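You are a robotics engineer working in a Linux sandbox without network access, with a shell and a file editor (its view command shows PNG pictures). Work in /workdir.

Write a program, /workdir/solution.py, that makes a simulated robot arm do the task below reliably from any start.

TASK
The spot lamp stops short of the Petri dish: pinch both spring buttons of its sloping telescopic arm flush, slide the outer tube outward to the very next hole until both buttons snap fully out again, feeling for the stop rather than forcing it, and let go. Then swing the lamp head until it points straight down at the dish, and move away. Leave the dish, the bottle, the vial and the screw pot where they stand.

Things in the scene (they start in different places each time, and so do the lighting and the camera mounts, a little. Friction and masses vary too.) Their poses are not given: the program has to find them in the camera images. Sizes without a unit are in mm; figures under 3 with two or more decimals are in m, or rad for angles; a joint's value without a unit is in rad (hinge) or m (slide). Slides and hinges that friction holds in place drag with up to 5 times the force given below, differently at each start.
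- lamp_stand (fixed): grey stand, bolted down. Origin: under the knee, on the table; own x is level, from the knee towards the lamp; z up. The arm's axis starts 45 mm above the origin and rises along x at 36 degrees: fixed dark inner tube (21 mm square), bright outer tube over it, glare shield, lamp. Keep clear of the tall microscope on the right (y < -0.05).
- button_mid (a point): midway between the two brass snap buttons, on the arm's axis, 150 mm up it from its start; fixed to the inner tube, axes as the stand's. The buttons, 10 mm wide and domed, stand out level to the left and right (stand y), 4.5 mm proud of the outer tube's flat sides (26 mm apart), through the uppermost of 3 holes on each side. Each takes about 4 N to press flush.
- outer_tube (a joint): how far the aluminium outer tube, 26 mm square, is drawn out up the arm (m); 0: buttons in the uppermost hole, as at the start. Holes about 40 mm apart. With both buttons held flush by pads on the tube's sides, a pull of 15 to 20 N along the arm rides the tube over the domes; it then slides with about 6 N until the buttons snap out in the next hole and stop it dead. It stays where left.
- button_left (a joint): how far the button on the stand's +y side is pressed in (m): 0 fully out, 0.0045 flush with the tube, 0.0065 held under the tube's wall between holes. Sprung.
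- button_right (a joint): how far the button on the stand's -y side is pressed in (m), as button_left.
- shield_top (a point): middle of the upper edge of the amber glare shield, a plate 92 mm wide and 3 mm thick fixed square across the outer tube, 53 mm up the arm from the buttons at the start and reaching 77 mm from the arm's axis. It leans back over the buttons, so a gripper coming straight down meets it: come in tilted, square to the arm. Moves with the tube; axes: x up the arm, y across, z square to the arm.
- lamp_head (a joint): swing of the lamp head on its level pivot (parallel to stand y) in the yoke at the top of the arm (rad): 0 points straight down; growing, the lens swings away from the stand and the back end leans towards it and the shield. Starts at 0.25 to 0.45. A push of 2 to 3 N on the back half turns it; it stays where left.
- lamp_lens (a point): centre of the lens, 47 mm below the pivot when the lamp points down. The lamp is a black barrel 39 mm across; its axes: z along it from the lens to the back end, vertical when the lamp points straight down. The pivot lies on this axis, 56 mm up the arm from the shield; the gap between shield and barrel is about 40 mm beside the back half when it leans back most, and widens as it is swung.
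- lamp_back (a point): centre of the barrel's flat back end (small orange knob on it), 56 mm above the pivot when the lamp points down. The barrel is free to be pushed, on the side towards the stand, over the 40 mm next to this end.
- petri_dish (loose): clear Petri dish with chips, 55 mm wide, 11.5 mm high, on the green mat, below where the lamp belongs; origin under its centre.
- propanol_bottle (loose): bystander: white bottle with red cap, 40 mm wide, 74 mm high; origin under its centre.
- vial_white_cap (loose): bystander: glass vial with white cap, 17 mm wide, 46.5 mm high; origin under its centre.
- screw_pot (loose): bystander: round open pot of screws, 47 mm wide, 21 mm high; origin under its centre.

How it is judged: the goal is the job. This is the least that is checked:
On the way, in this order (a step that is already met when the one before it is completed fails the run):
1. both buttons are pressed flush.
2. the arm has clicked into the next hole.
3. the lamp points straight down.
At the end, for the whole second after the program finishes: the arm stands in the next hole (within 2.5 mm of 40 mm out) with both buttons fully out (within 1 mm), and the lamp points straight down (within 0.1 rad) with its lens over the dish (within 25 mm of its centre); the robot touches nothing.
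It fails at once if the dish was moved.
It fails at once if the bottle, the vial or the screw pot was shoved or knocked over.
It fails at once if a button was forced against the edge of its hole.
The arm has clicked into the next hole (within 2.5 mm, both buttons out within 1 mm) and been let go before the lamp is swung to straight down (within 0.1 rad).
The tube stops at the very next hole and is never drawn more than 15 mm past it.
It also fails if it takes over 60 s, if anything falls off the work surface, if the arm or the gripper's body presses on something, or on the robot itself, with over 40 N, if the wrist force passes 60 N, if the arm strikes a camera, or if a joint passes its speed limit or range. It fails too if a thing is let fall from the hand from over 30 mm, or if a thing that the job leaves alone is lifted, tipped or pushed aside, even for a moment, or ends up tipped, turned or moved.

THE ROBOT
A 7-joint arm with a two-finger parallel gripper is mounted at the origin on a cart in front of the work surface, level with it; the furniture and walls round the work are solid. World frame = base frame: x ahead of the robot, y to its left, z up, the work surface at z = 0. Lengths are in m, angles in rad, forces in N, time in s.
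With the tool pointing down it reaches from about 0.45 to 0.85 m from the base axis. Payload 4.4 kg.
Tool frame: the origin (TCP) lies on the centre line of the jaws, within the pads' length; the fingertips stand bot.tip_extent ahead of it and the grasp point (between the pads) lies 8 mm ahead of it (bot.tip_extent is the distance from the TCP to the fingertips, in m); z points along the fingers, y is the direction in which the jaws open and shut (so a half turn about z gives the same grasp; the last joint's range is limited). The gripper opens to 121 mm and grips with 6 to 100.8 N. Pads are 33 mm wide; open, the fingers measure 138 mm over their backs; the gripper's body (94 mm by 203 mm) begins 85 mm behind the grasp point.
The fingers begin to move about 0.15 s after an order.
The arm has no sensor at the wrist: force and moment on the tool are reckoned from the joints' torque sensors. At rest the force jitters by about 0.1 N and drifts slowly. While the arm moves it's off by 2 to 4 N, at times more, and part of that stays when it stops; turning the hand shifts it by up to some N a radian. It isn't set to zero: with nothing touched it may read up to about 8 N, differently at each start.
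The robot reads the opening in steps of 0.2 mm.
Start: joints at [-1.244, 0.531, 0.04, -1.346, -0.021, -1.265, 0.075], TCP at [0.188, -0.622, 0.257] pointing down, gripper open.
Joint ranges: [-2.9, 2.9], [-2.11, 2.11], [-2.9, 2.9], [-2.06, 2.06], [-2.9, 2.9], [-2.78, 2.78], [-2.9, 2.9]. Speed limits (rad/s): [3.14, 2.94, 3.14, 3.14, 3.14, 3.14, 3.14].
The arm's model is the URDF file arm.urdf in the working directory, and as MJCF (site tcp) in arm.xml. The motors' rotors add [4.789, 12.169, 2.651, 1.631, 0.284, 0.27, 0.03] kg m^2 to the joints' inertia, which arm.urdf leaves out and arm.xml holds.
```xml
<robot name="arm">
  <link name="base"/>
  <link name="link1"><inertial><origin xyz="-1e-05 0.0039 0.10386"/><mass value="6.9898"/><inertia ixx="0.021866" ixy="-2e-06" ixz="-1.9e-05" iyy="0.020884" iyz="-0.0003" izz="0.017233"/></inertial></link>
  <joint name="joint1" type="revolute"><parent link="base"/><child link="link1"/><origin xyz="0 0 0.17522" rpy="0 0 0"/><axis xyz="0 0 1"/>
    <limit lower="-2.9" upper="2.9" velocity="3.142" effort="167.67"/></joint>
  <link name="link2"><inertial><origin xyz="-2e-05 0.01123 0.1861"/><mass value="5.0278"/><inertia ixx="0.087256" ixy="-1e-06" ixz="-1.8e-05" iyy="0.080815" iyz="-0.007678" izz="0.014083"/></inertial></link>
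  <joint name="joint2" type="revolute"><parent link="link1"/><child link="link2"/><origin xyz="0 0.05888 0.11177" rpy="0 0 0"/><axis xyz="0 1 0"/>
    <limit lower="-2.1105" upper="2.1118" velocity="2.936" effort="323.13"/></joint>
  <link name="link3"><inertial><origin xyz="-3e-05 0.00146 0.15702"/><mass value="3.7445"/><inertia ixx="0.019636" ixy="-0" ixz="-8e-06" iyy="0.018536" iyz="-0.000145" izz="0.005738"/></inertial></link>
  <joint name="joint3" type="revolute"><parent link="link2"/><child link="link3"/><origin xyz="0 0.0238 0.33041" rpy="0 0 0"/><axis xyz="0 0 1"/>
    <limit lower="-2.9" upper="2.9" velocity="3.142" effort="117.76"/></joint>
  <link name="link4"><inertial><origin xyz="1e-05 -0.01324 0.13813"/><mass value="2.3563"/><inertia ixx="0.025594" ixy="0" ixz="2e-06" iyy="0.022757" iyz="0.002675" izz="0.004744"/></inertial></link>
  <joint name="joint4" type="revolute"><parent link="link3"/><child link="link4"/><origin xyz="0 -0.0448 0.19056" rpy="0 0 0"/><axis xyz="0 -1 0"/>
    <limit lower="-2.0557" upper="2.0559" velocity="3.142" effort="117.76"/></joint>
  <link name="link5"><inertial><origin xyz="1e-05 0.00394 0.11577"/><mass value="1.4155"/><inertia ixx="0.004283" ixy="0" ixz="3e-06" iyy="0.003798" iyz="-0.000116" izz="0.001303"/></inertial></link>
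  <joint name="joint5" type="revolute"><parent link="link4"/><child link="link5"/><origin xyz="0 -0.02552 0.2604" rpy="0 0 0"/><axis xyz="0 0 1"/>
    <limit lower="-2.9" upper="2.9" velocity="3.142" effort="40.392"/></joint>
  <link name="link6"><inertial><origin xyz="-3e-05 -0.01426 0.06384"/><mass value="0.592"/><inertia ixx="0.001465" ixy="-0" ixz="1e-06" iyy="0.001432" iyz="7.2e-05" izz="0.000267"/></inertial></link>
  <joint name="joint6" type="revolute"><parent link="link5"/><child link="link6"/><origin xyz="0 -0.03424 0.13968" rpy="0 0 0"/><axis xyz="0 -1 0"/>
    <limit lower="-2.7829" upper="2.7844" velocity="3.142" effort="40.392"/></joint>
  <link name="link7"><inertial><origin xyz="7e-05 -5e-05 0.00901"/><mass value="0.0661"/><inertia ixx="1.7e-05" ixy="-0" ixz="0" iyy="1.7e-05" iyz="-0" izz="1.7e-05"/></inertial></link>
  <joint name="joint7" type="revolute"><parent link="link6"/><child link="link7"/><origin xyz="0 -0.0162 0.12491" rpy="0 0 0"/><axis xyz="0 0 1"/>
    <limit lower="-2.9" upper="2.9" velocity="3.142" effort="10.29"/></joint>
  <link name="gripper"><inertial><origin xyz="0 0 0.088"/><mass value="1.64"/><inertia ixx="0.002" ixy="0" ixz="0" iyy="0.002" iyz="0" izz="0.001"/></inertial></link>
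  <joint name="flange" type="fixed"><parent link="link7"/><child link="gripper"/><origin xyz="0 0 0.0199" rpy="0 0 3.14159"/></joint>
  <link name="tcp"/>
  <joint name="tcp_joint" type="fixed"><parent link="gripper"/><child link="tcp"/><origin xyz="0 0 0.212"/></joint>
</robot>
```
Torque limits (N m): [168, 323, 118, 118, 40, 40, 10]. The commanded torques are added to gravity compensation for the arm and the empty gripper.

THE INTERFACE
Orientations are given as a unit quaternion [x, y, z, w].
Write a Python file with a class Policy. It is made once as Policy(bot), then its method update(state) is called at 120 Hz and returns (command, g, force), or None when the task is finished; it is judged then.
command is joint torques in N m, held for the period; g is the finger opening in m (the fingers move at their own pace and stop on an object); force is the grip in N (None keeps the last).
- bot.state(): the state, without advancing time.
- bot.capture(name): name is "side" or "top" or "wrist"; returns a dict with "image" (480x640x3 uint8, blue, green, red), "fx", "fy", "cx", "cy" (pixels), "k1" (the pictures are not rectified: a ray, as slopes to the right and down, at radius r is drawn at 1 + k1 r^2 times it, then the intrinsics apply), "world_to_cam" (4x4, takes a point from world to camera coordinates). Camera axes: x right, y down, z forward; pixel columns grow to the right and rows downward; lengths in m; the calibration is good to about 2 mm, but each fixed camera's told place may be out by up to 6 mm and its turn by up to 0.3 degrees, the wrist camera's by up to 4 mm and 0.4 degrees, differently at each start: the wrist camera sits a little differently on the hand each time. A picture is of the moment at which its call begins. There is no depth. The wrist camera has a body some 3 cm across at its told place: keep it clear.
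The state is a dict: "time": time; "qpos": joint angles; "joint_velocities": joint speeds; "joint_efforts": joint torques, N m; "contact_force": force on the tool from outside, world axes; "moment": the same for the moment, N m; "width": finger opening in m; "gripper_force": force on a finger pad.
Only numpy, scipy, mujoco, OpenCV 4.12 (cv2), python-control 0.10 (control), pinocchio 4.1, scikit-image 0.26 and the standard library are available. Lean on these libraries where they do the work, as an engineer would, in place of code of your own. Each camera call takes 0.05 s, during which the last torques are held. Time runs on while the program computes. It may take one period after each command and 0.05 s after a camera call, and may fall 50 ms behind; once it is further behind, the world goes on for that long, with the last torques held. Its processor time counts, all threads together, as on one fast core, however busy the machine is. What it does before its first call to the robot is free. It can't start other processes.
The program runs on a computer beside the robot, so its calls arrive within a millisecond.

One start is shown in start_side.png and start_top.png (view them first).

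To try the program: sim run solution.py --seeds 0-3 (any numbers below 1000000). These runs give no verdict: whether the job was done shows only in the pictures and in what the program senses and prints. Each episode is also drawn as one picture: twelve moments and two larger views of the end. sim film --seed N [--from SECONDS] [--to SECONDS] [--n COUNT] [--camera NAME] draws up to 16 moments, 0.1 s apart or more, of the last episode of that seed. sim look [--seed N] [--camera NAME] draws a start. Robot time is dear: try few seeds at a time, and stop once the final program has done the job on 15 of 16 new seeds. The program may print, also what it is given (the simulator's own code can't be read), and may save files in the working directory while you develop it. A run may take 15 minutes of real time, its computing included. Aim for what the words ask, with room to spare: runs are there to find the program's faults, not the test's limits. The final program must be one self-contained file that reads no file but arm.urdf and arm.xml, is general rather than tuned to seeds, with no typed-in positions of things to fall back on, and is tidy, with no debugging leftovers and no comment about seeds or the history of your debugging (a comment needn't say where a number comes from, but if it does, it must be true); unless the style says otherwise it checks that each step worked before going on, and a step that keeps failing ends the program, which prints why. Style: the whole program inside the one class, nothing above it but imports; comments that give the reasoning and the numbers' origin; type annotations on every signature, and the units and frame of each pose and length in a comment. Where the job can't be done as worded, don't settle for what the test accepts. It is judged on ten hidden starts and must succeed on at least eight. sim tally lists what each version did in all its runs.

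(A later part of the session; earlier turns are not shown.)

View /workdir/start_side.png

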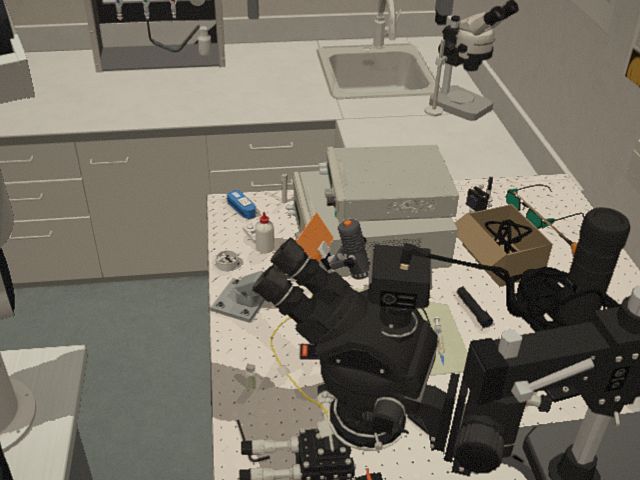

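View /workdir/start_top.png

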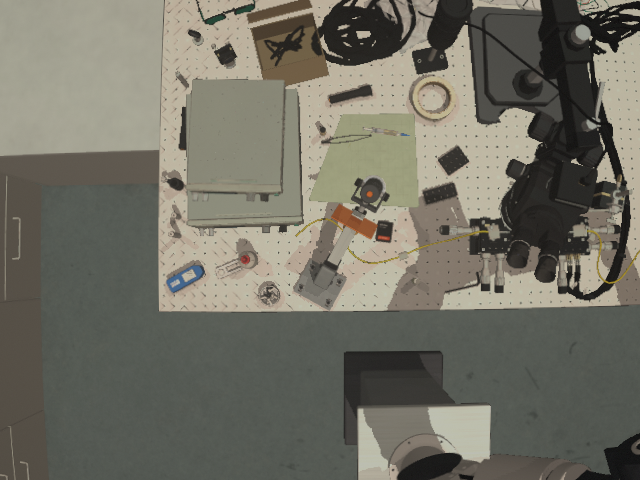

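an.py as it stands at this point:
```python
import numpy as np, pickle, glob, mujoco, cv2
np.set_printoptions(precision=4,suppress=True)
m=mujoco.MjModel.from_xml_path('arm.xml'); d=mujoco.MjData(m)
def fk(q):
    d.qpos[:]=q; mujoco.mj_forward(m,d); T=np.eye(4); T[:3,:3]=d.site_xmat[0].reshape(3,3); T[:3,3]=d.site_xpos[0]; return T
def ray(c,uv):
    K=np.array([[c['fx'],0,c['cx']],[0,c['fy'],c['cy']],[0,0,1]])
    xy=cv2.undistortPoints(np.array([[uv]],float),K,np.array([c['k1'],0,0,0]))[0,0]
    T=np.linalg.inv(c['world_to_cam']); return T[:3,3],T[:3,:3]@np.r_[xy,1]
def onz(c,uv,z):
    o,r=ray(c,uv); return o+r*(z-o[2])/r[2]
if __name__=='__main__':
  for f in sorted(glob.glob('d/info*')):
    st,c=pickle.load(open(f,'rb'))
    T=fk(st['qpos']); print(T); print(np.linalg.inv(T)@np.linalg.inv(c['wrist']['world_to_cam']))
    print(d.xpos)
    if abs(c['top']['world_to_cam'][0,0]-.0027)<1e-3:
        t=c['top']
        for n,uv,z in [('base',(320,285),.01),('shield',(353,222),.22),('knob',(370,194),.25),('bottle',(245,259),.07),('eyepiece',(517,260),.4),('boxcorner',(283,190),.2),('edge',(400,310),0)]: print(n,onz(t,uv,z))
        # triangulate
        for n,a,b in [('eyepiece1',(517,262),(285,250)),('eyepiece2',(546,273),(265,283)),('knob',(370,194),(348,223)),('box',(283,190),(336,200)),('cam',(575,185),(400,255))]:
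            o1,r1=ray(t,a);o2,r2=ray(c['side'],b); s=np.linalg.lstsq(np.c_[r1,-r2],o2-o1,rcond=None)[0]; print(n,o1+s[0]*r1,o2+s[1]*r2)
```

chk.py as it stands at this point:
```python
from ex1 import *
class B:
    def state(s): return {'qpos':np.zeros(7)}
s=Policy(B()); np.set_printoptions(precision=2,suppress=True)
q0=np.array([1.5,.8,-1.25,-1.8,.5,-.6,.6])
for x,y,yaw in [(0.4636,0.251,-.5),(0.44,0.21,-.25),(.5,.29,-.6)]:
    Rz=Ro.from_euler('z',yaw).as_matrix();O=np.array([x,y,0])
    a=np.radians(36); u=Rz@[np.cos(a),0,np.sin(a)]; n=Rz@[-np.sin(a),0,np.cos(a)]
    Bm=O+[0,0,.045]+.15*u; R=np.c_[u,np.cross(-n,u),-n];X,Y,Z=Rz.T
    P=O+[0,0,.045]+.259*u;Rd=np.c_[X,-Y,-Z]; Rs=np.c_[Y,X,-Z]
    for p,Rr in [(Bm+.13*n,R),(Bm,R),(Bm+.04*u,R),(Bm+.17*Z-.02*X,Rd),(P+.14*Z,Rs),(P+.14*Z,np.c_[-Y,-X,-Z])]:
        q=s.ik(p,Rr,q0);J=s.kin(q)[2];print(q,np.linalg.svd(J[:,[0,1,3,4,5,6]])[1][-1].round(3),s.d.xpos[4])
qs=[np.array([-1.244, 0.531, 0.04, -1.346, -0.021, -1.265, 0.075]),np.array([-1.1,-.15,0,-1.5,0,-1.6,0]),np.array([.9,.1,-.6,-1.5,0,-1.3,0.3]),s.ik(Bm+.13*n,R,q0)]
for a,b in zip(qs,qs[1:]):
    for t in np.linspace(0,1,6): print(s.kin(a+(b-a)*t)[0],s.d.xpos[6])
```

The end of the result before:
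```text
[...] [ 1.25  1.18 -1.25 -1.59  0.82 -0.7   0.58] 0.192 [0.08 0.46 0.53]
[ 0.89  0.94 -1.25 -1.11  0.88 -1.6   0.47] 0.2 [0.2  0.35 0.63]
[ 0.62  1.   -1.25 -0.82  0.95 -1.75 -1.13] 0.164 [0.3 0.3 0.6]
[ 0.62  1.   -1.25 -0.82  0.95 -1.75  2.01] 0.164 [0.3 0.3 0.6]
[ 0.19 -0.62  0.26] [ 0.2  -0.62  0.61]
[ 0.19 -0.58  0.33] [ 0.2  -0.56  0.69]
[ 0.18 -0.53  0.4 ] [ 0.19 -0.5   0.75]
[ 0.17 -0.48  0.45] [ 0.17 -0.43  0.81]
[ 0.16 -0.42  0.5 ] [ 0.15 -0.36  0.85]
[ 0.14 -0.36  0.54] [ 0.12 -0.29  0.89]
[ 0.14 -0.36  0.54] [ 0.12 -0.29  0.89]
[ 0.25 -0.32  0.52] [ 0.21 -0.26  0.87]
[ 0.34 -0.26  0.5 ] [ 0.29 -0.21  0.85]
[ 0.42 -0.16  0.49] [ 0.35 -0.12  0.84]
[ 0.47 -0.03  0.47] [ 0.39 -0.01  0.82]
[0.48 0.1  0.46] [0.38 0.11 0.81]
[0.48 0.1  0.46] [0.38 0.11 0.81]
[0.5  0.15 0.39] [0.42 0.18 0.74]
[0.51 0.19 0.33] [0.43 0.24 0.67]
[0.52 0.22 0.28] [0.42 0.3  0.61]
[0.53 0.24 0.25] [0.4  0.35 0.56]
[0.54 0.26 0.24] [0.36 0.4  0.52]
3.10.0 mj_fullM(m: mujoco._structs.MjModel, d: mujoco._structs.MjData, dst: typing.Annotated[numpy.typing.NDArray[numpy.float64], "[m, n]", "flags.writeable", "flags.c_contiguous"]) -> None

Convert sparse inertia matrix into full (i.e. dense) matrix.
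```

```bash
cd /workdir; sed -i 's/\[.9,.1,-.6,-1.5,0,-1.3,0.3\]/[1.0,-.05,-.5,-1.5,0,-1.4,0.3]/' ex1.py chk.py; python chk.py | tail -12; sim run ex1.py --seeds 2 ; cat > show.py <<'E'
import sys,glob,pickle,cv2,numpy as np
f=sorted(glob.glob('d/ex_*'))[int(sys.argv[1]) if len(sys.argv)>1 else -1]
log,pics=pickle.load(open(f,'rb'))
ims=[c['image'] for n,st,c in pics if n!='top']
while len(ims)%3: ims.append(ims[0]*0)
cv2.imwrite('m.png',np.vstack([np.hstack(ims[i:i+3]) for i in range(0,len(ims),3)]))
E
python show.py
```

View /workdir/m.png

```text
[ 0.14 -0.36  0.54] [ 0.12 -0.29  0.89]
[ 0.25 -0.3   0.53] [ 0.2  -0.24  0.88]
[ 0.34 -0.22  0.53] [ 0.27 -0.17  0.87]
[ 0.4  -0.1   0.52] [ 0.32 -0.09  0.87]
[0.43 0.03 0.51] [0.33 0.02 0.86]
[0.41 0.16 0.51] [0.32 0.12 0.85]
[0.41 0.16 0.51] [0.32 0.12 0.85]
[0.44 0.21 0.43] [0.37 0.19 0.77]
[0.47 0.24 0.35] [0.4  0.25 0.7 ]
[0.49 0.25 0.29] [0.4  0.31 0.63]
[0.51 0.26 0.25] [0.39 0.35 0.57]
[0.54 0.26 0.24] [0.36 0.4  0.52]
seed 2: ran (15.45 s)
  peaks (forces smoothed over 0.04 s; joint_speed as a share of its limit): {'wrist_N': 1.91, 'joint_speed': 0.63}
  printed:
    [0.45367952 0.20295712 0.        ] -0.5178050619250414 [ 0.04715243 -0.02686043  0.055     ]
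    0.06 [-1.1  -0.15  0.   -1.5   0.   -1.6   0.  ]
    1.57 [ 1.   -0.05 -0.5  -1.5   0.   -1.4   0.3 ]
    3.58 [ 1.56  0.86 -1.25 -1.89  0.44 -0.6   0.79]
    5.86 [ 1.42  1.   -1.25 -1.88  0.78 -0.54  0.46]
    7.33 [ 1.56  0.86 -1.25 -1.89  0.44 -0.6   0.79]
    8.6 [ 0.89  0.85 -1.25 -1.31  0.79 -1.52  0.25]
    10.57 [ 0.62  0.93 -1.25 -1.    0.87 -1.68 -1.37]
seed 2 drawn, picture: /workdir/pics/film_3_2.png
1 run
```

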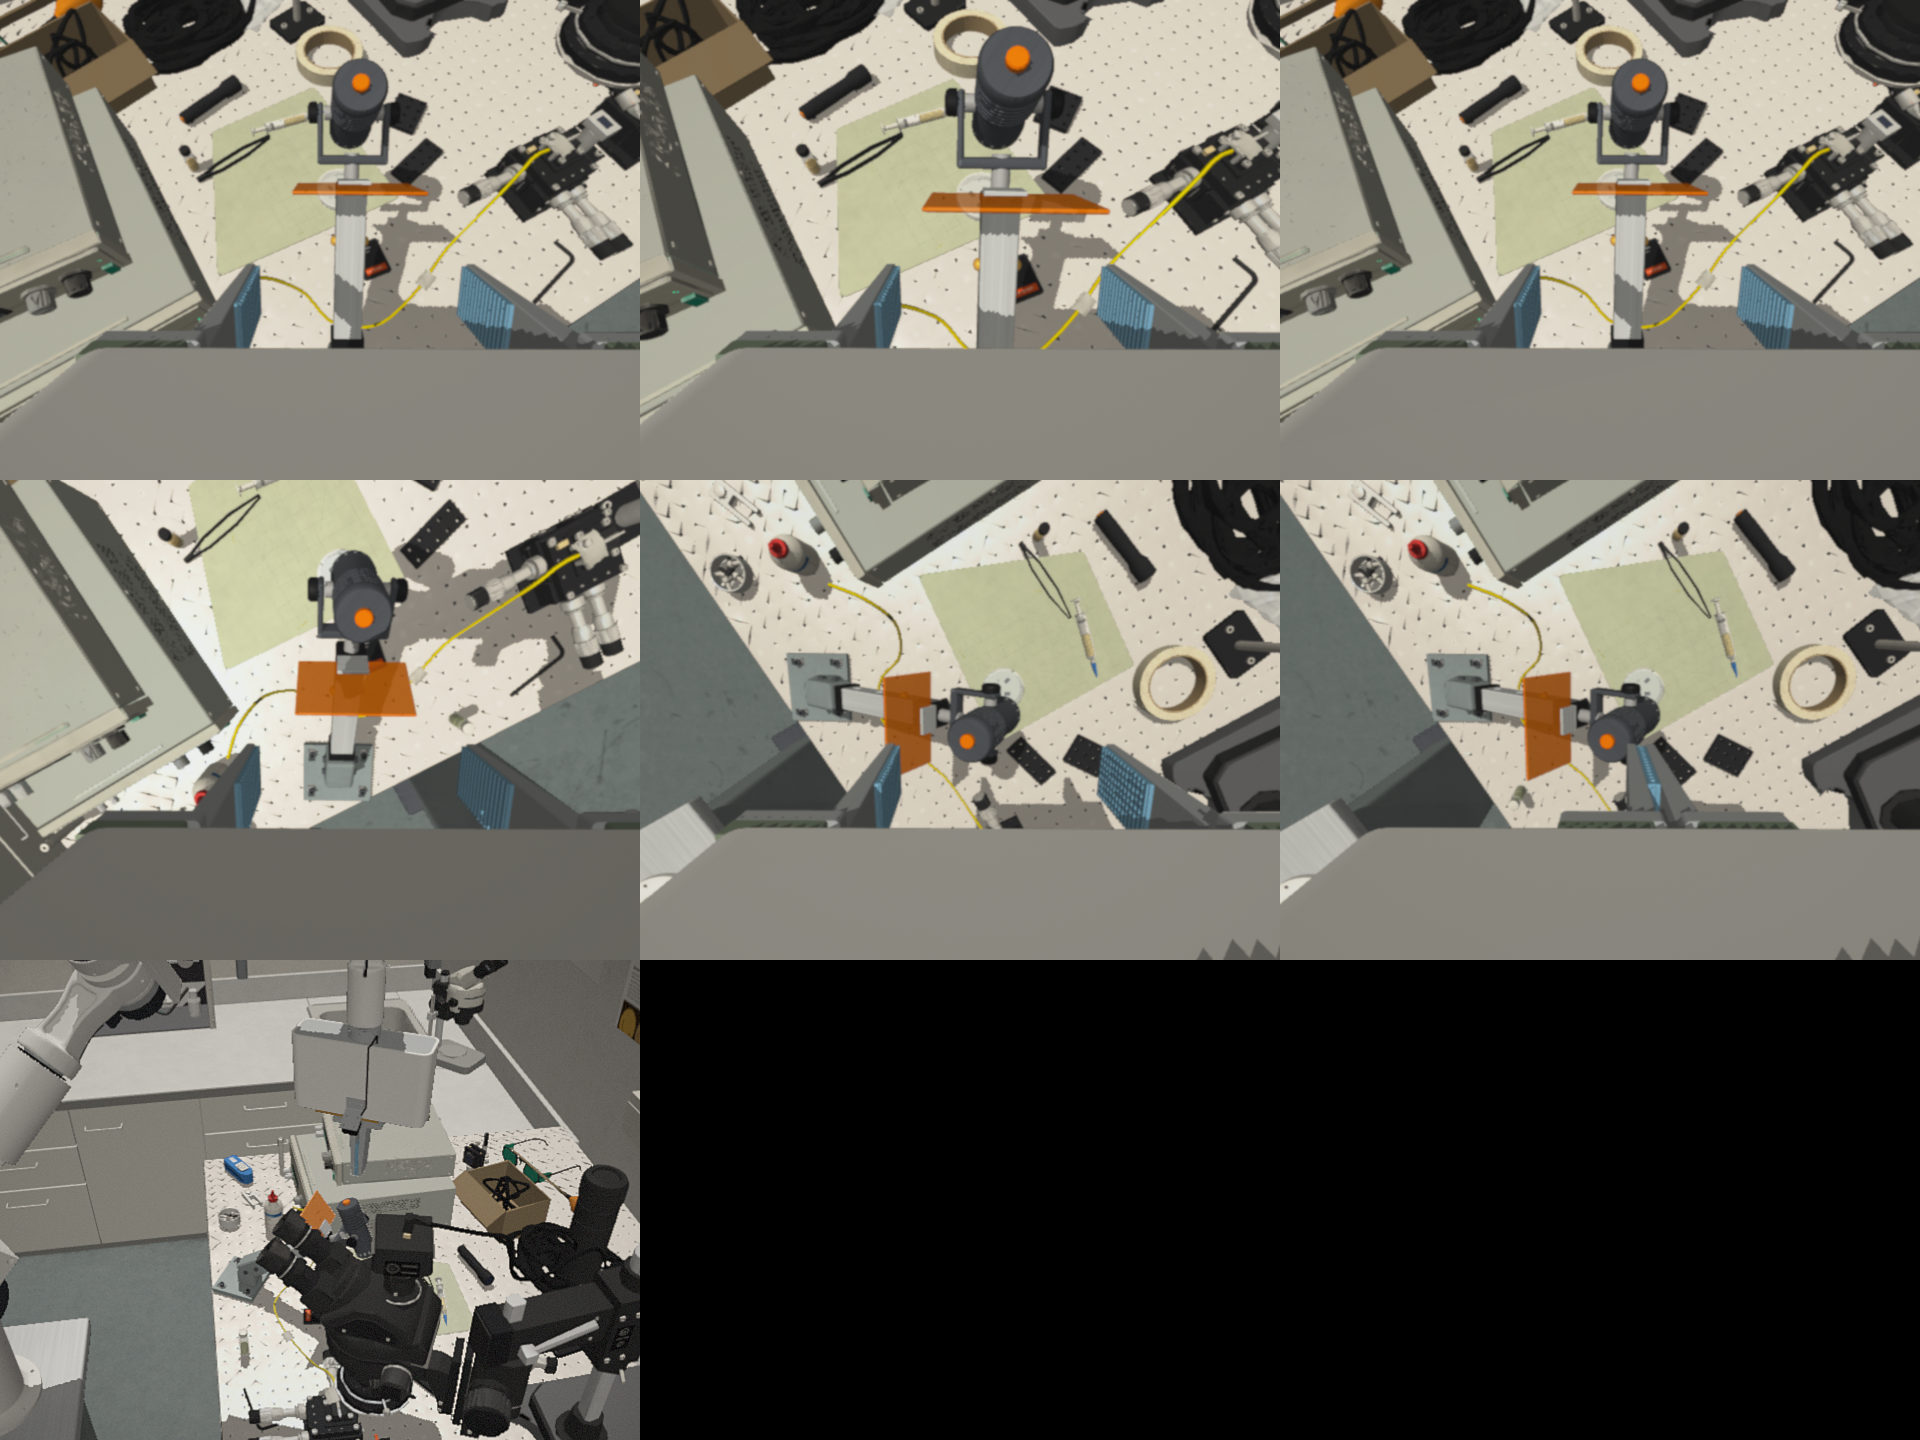

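View /workdir/pics/film_3_2.png

```bash
cd /workdir; python -c "import matplotlib" ; cat > plot.py <<'E'
import numpy as np,cv2
def plot(t,panels,fn='p.png',W=1500,H=190):
    out=[]
    cols=[(0,0,255),(0,160,0),(255,0,0),(0,160,200),(200,0,200),(160,160,0),(0,0,0)]
    for name,Y in panels:
        Y=np.asarray(Y).reshape(len(t),-1); im=np.full((H,W,3),255,np.uint8); lo,hi=Y.min(),Y.max()+1e-9
        X=lambda x:70+(x-t[0])/(t[-1]-t[0])*(W-80)
        for k in np.arange(np.ceil(t[0]),t[-1]): cv2.line(im,(int(X(k)),0),(int(X(k)),H),(220,)*3); cv2.putText(im,f'{k:.0f}',(int(X(k)),H-2),0,.4,(0,0,0))
        for v in np.linspace(lo,hi,5):
            y=int(H-14-(v-lo)/(hi-lo)*(H-28)); cv2.line(im,(70,y),(W,y),(220,)*3); cv2.putText(im,f'{v:.3g}',(2,y+4),0,.4,(0,0,0))
        for j in range(Y.shape[1]): cv2.polylines(im,[np.c_[X(t),H-14-(Y[:,j]-lo)/(hi-lo)*(H-28)].astype(np.int32)],False,cols[j%7],1,cv2.LINE_AA)
        cv2.putText(im,name,(80,14),0,.5,(0,0,0)); out.append(im)
    cv2.imwrite(fn,np.vstack(out))
E
cat > t2.py <<'E'
from an import *; from plot import plot
log,pics=pickle.load(open(sorted(glob.glob('d/ex_*'))[-1],'rb')); L=np.array(log); t=L[:,0]
q,v,qr,tau,F,Mo,w,gf,I=L[:,1:8],L[:,8:15],L[:,15:22],L[:,22:29],L[:,29:32],L[:,32:35],L[:,35],L[:,36],L[:,37:44]
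e=np.array([fk(a)[:3,3]-fk(b)[:3,3] for a,b in zip(q,qr)])
plot(t,[('e mm',e*1e3),('qe',q-qr),('v',v),('I',I),('F',F),('Mo',Mo),('w',w)])
print(np.unique(np.diff(t).round(4),return_counts=True))
m.opt.gravity[:]=0
from scipy.signal import savgol_filter
a=savgol_filter(v,15,2,deriv=1,delta=1/120,axis=0); R=[]
for i in range(len(t)):
    d.qpos[:]=q[i];d.qvel[:]=v[i];d.qacc[:]=a[i];mujoco.mj_inverse(m,d);R.append(tau[i]-d.qfrc_inverse)
R=np.array(R)
for j in range(7):
    k=abs(v[:,j])>.03; A=np.c_[np.sign(v[k,j]),v[k,j],np.ones(k.sum()),a[k,j]]; x=np.linalg.lstsq(A,R[k,j],rcond=None)[0]; print(j,x,np.std(A@x-R[k,j]))
im=[p[2]['image'] for p in pics]
cv2.imwrite('m2.png',np.hstack([cv2.resize(im[2][10:350,260:490],None,fx=3,fy=3,interpolation=2),cv2.resize(im[4][10:350,240:470],None,fx=3,fy=3,interpolation=2)]))
E
python t2.py
```

View /workdir/p.png

View /workdir/m2.png

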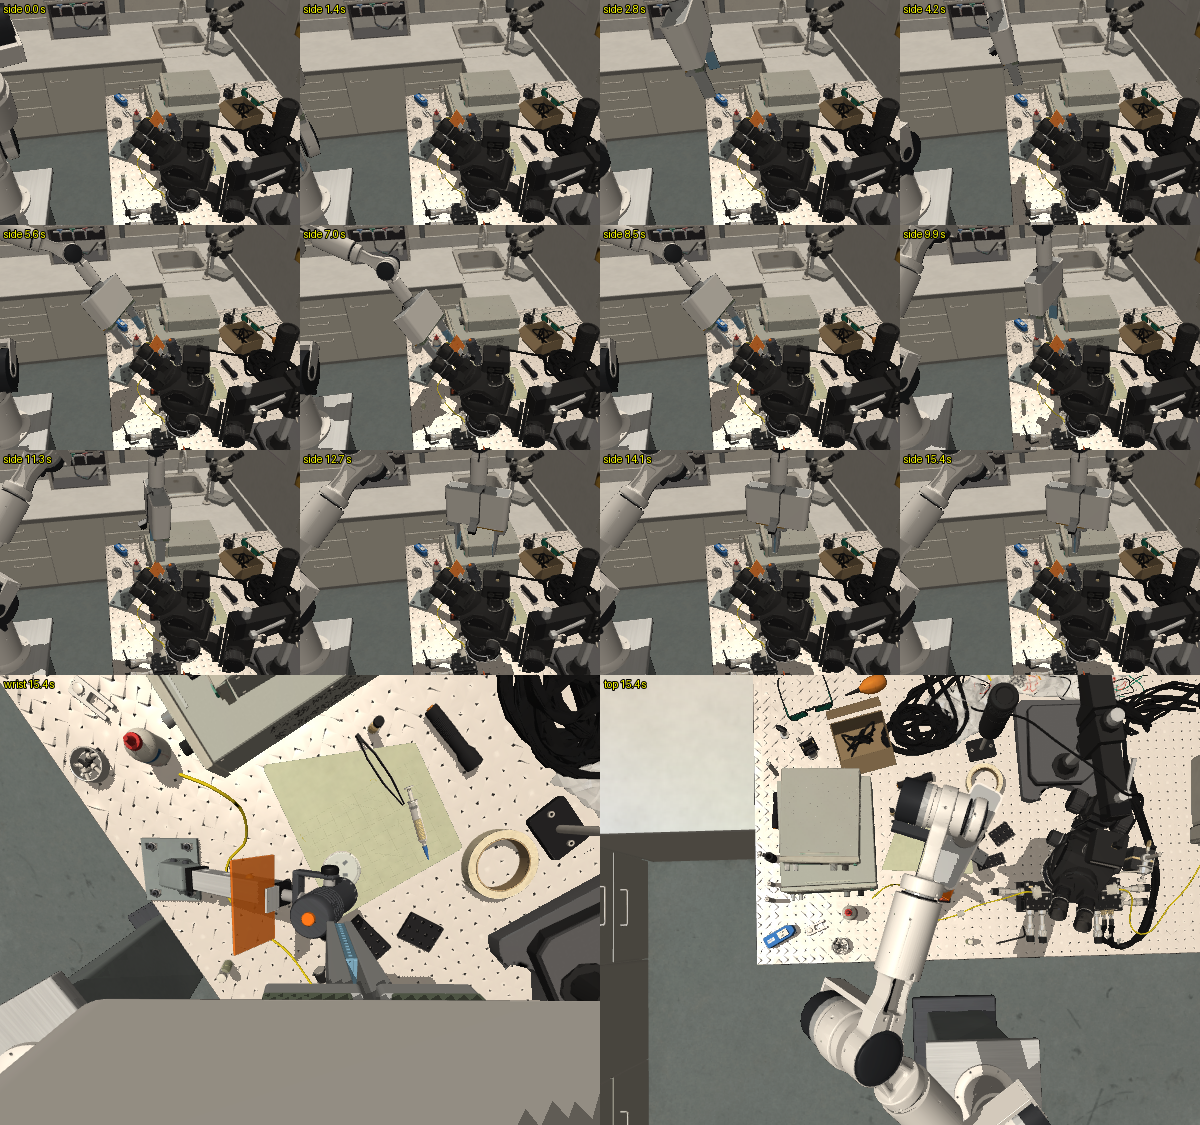

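```text
(array([0.0083, 0.0084, 0.0583, 0.0584]), array([1095,  548,    4,    2]))
0 [ 2.5331  2.5497  0.015  -0.0219] 0.2299358000219486
1 [ 3.5186  2.5672 -0.0191  0.0055] 0.5244426952671188
2 [ 0.9218  1.6826 -0.9218 -0.061 ] 0.11649912369682038
3 [ 1.5417  0.8895 -0.0262  0.0028] 0.08234810921521506
4 [ 0.4705  0.3154 -0.0039  0.0042] 0.019481804252940334
5 [0.5627 0.4033 0.0027 0.0019] 0.016063152847911644
6 [ 0.1383  0.205  -0.0002  0.0042] 0.003301449766186711
```

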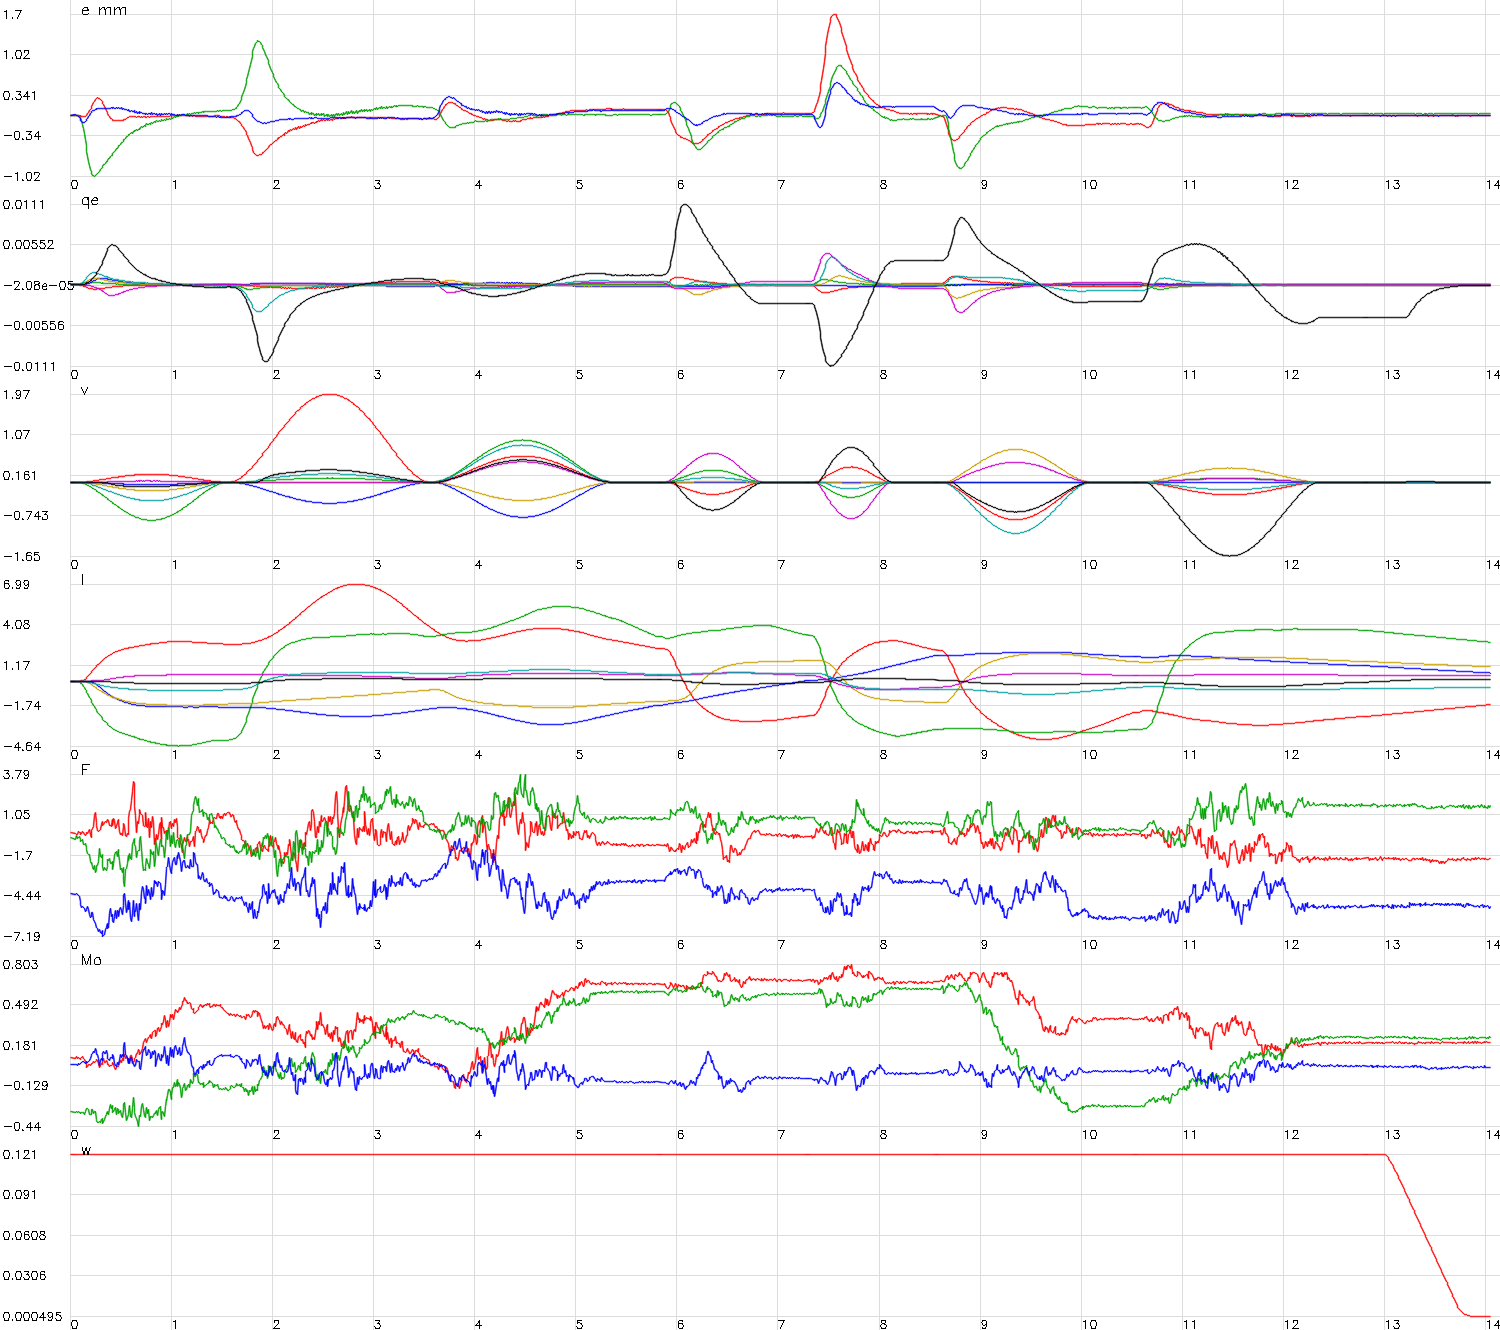

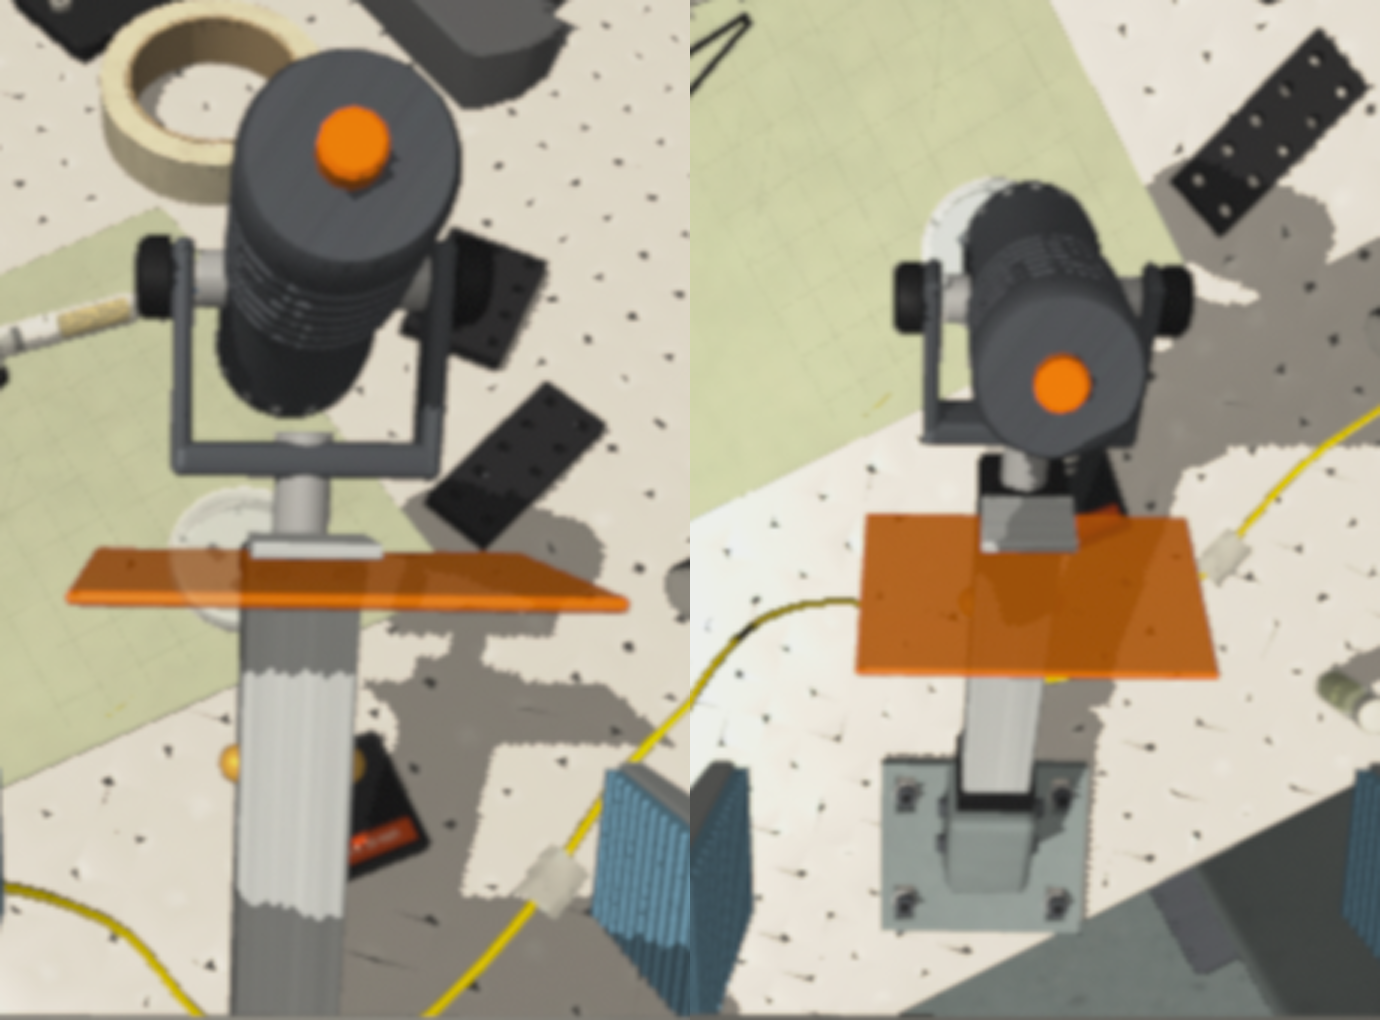

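```bash
cd /workdir; cat > t3.py <<'E'
from an import *
import itertools,time,sys
from scipy.optimize import least_squares
from scipy.spatial.transform import Rotation as Ro
log,pics=pickle.load(open(sorted(glob.glob('d/ex_*'))[0],'rb'))
a=np.radians(36)
def frame(x):
    Rz=Ro.from_euler('z',x[2]).as_matrix(); R=Rz@Ro.from_euler('y',-a).as_matrix()
    return np.array([x[0],x[1],.045])+.15*R[:,0],R,Rz
def proj(c,x,P):
    T=c['world_to_cam']; p=Ro.from_rotvec(x[7:10]).apply(P@T[:3,:3].T+T[:3,3]-x[4:7]); s=p[:,:2]/p[:,2:]
    return s*(1+c['k1']*(s**2).sum(1,keepdims=True))*[c['fx'],c['fy']]+[c['cx'],c['cy']]
def model(c,x):
    B,R,Rz=frame(x)
    S=B+np.array(list(itertools.product((.0515,.0545),(-.046,.046),(x[11],.077))))@R.T
    k=B+.109*R[:,0]+Rz@np.array([-np.sin(x[3]),0,np.cos(x[3])])*(.056+x[12])
    p=proj(c,x,np.vstack([S,k])); h=p[:8][cv2.convexHull(p[:8].astype('f4'),returnPoints=False)[:,0]]
    return h,p[8]
x0=np.r_[.4537,.203,-.5178,.35,np.zeros(6),0,.013,.003]
obs=[]
for n,st,c in [pics[i] for i in (1,2,4,6)]:
    h=cv2.cvtColor(c['image'],cv2.COLOR_BGR2HSV); mk=cv2.inRange(h,(8,120,50),(19,255,255))
    cs,_=cv2.findContours(mk,cv2.RETR_EXTERNAL,cv2.CHAIN_APPROX_NONE)
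    H,k=model(c,x0)
    cs=[q[:,0].astype(float) for q in cs if cv2.contourArea(q)>60]
    s=min([q for q in cs if len(q)>120],key=lambda q:np.linalg.norm(q.mean(0)-H.mean(0))); kk=min(cs,key=lambda q:np.linalg.norm(q.mean(0)-k))
    M=cv2.moments(kk.astype('f4')); obs.append((c,s[::3],np.array([M['m10'],M['m01']])/M['m00']))
    print(np.median(h[mk>0],0),len(s),M['m00'])
def res(x,parts=False):
    r=[]
    for c,s,k in obs:
        H,kp=model(c,x); e=np.roll(H,-1,0)-H; nn=np.c_[e[:,1],-e[:,0]]/np.linalg.norm(e,axis=1)[:,None]
        r+=[((s[:,None]-H)*nn).sum(2).max(1)-x[10],(kp-k)*3]
    r.append((x-x0)[4:]/np.r_[[.002]*3,[.004]*3,1,.02,.003])
    return r if parts else np.concatenate(r)
t=time.time()
s=least_squares(res,x0,loss='soft_l1',x_scale='jac',ftol=1e-4); s=least_squares(res,s.x,loss='cauchy',x_scale='jac',ftol=1e-5)
print(time.time()-t,s.x); print(np.sqrt(np.diag(np.linalg.inv(s.jac.T@s.jac))))
for r in res(s.x,True): print(r if len(r)<12 else np.percentile(abs(r),[50,75,90]))
out=[]
B,R,Rz=frame(s.x)
for c,ss,k in obs:
    im=cv2.resize(c['image'],None,fx=3,fy=3,interpolation=2); H,kp=model(c,s.x)
    cv2.polylines(im,[(H*3+1).astype('i4')],True,(255,0,0))
    for p in np.vstack([ss,kp,proj(c,s.x,B+np.array([[0,.0175,0],[0,-.0175,0],[0,.013,.013],[0,-.013,.013],[.109,.036,0],[.109,-.036,0]])@R.T)]): cv2.circle(im,tuple((p*3+1).astype(int)),2,(0,255,0),-1)
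    out.append(im[60:960,690:1440])
cv2.imwrite('m.png',np.vstack([np.hstack(out[:2]),np.hstack(out[2:])]))
E
python t3.py
```

View /workdir/m.png

```text
[ 14. 215. 161.] 275 266.5
[ 14. 218. 153.] 384 527.0
[ 14. 213. 176.] 351 294.5
[ 14. 206. 149.] 296 179.5
0.16399240493774414 [ 0.4544  0.1995 -0.5198  0.3493 -0.0006 -0.0031 -0.0028  0.0012  0.0008
  0.01   -1.4187  0.0175  0.0031]
[0.0003 0.0014 0.0086 0.0052 0.0006 0.0004 0.0009 0.001  0.0017 0.0076
 0.1364 0.0004 0.0005]
[0.3844 0.8147 1.4191]
[-0.0592 -0.1469]
[0.3022 0.5754 2.8598]
[-0.0906 -0.0145]
[0.3771 0.7961 8.9365]
[-0.5221  0.7309]
[0.3317 0.5243 7.62  ]
[ 0.759  -0.2071]
[-0.3106 -1.5704 -1.4012  0.3116  0.1926  2.4904 -1.4187  0.2264  0.0329]
```

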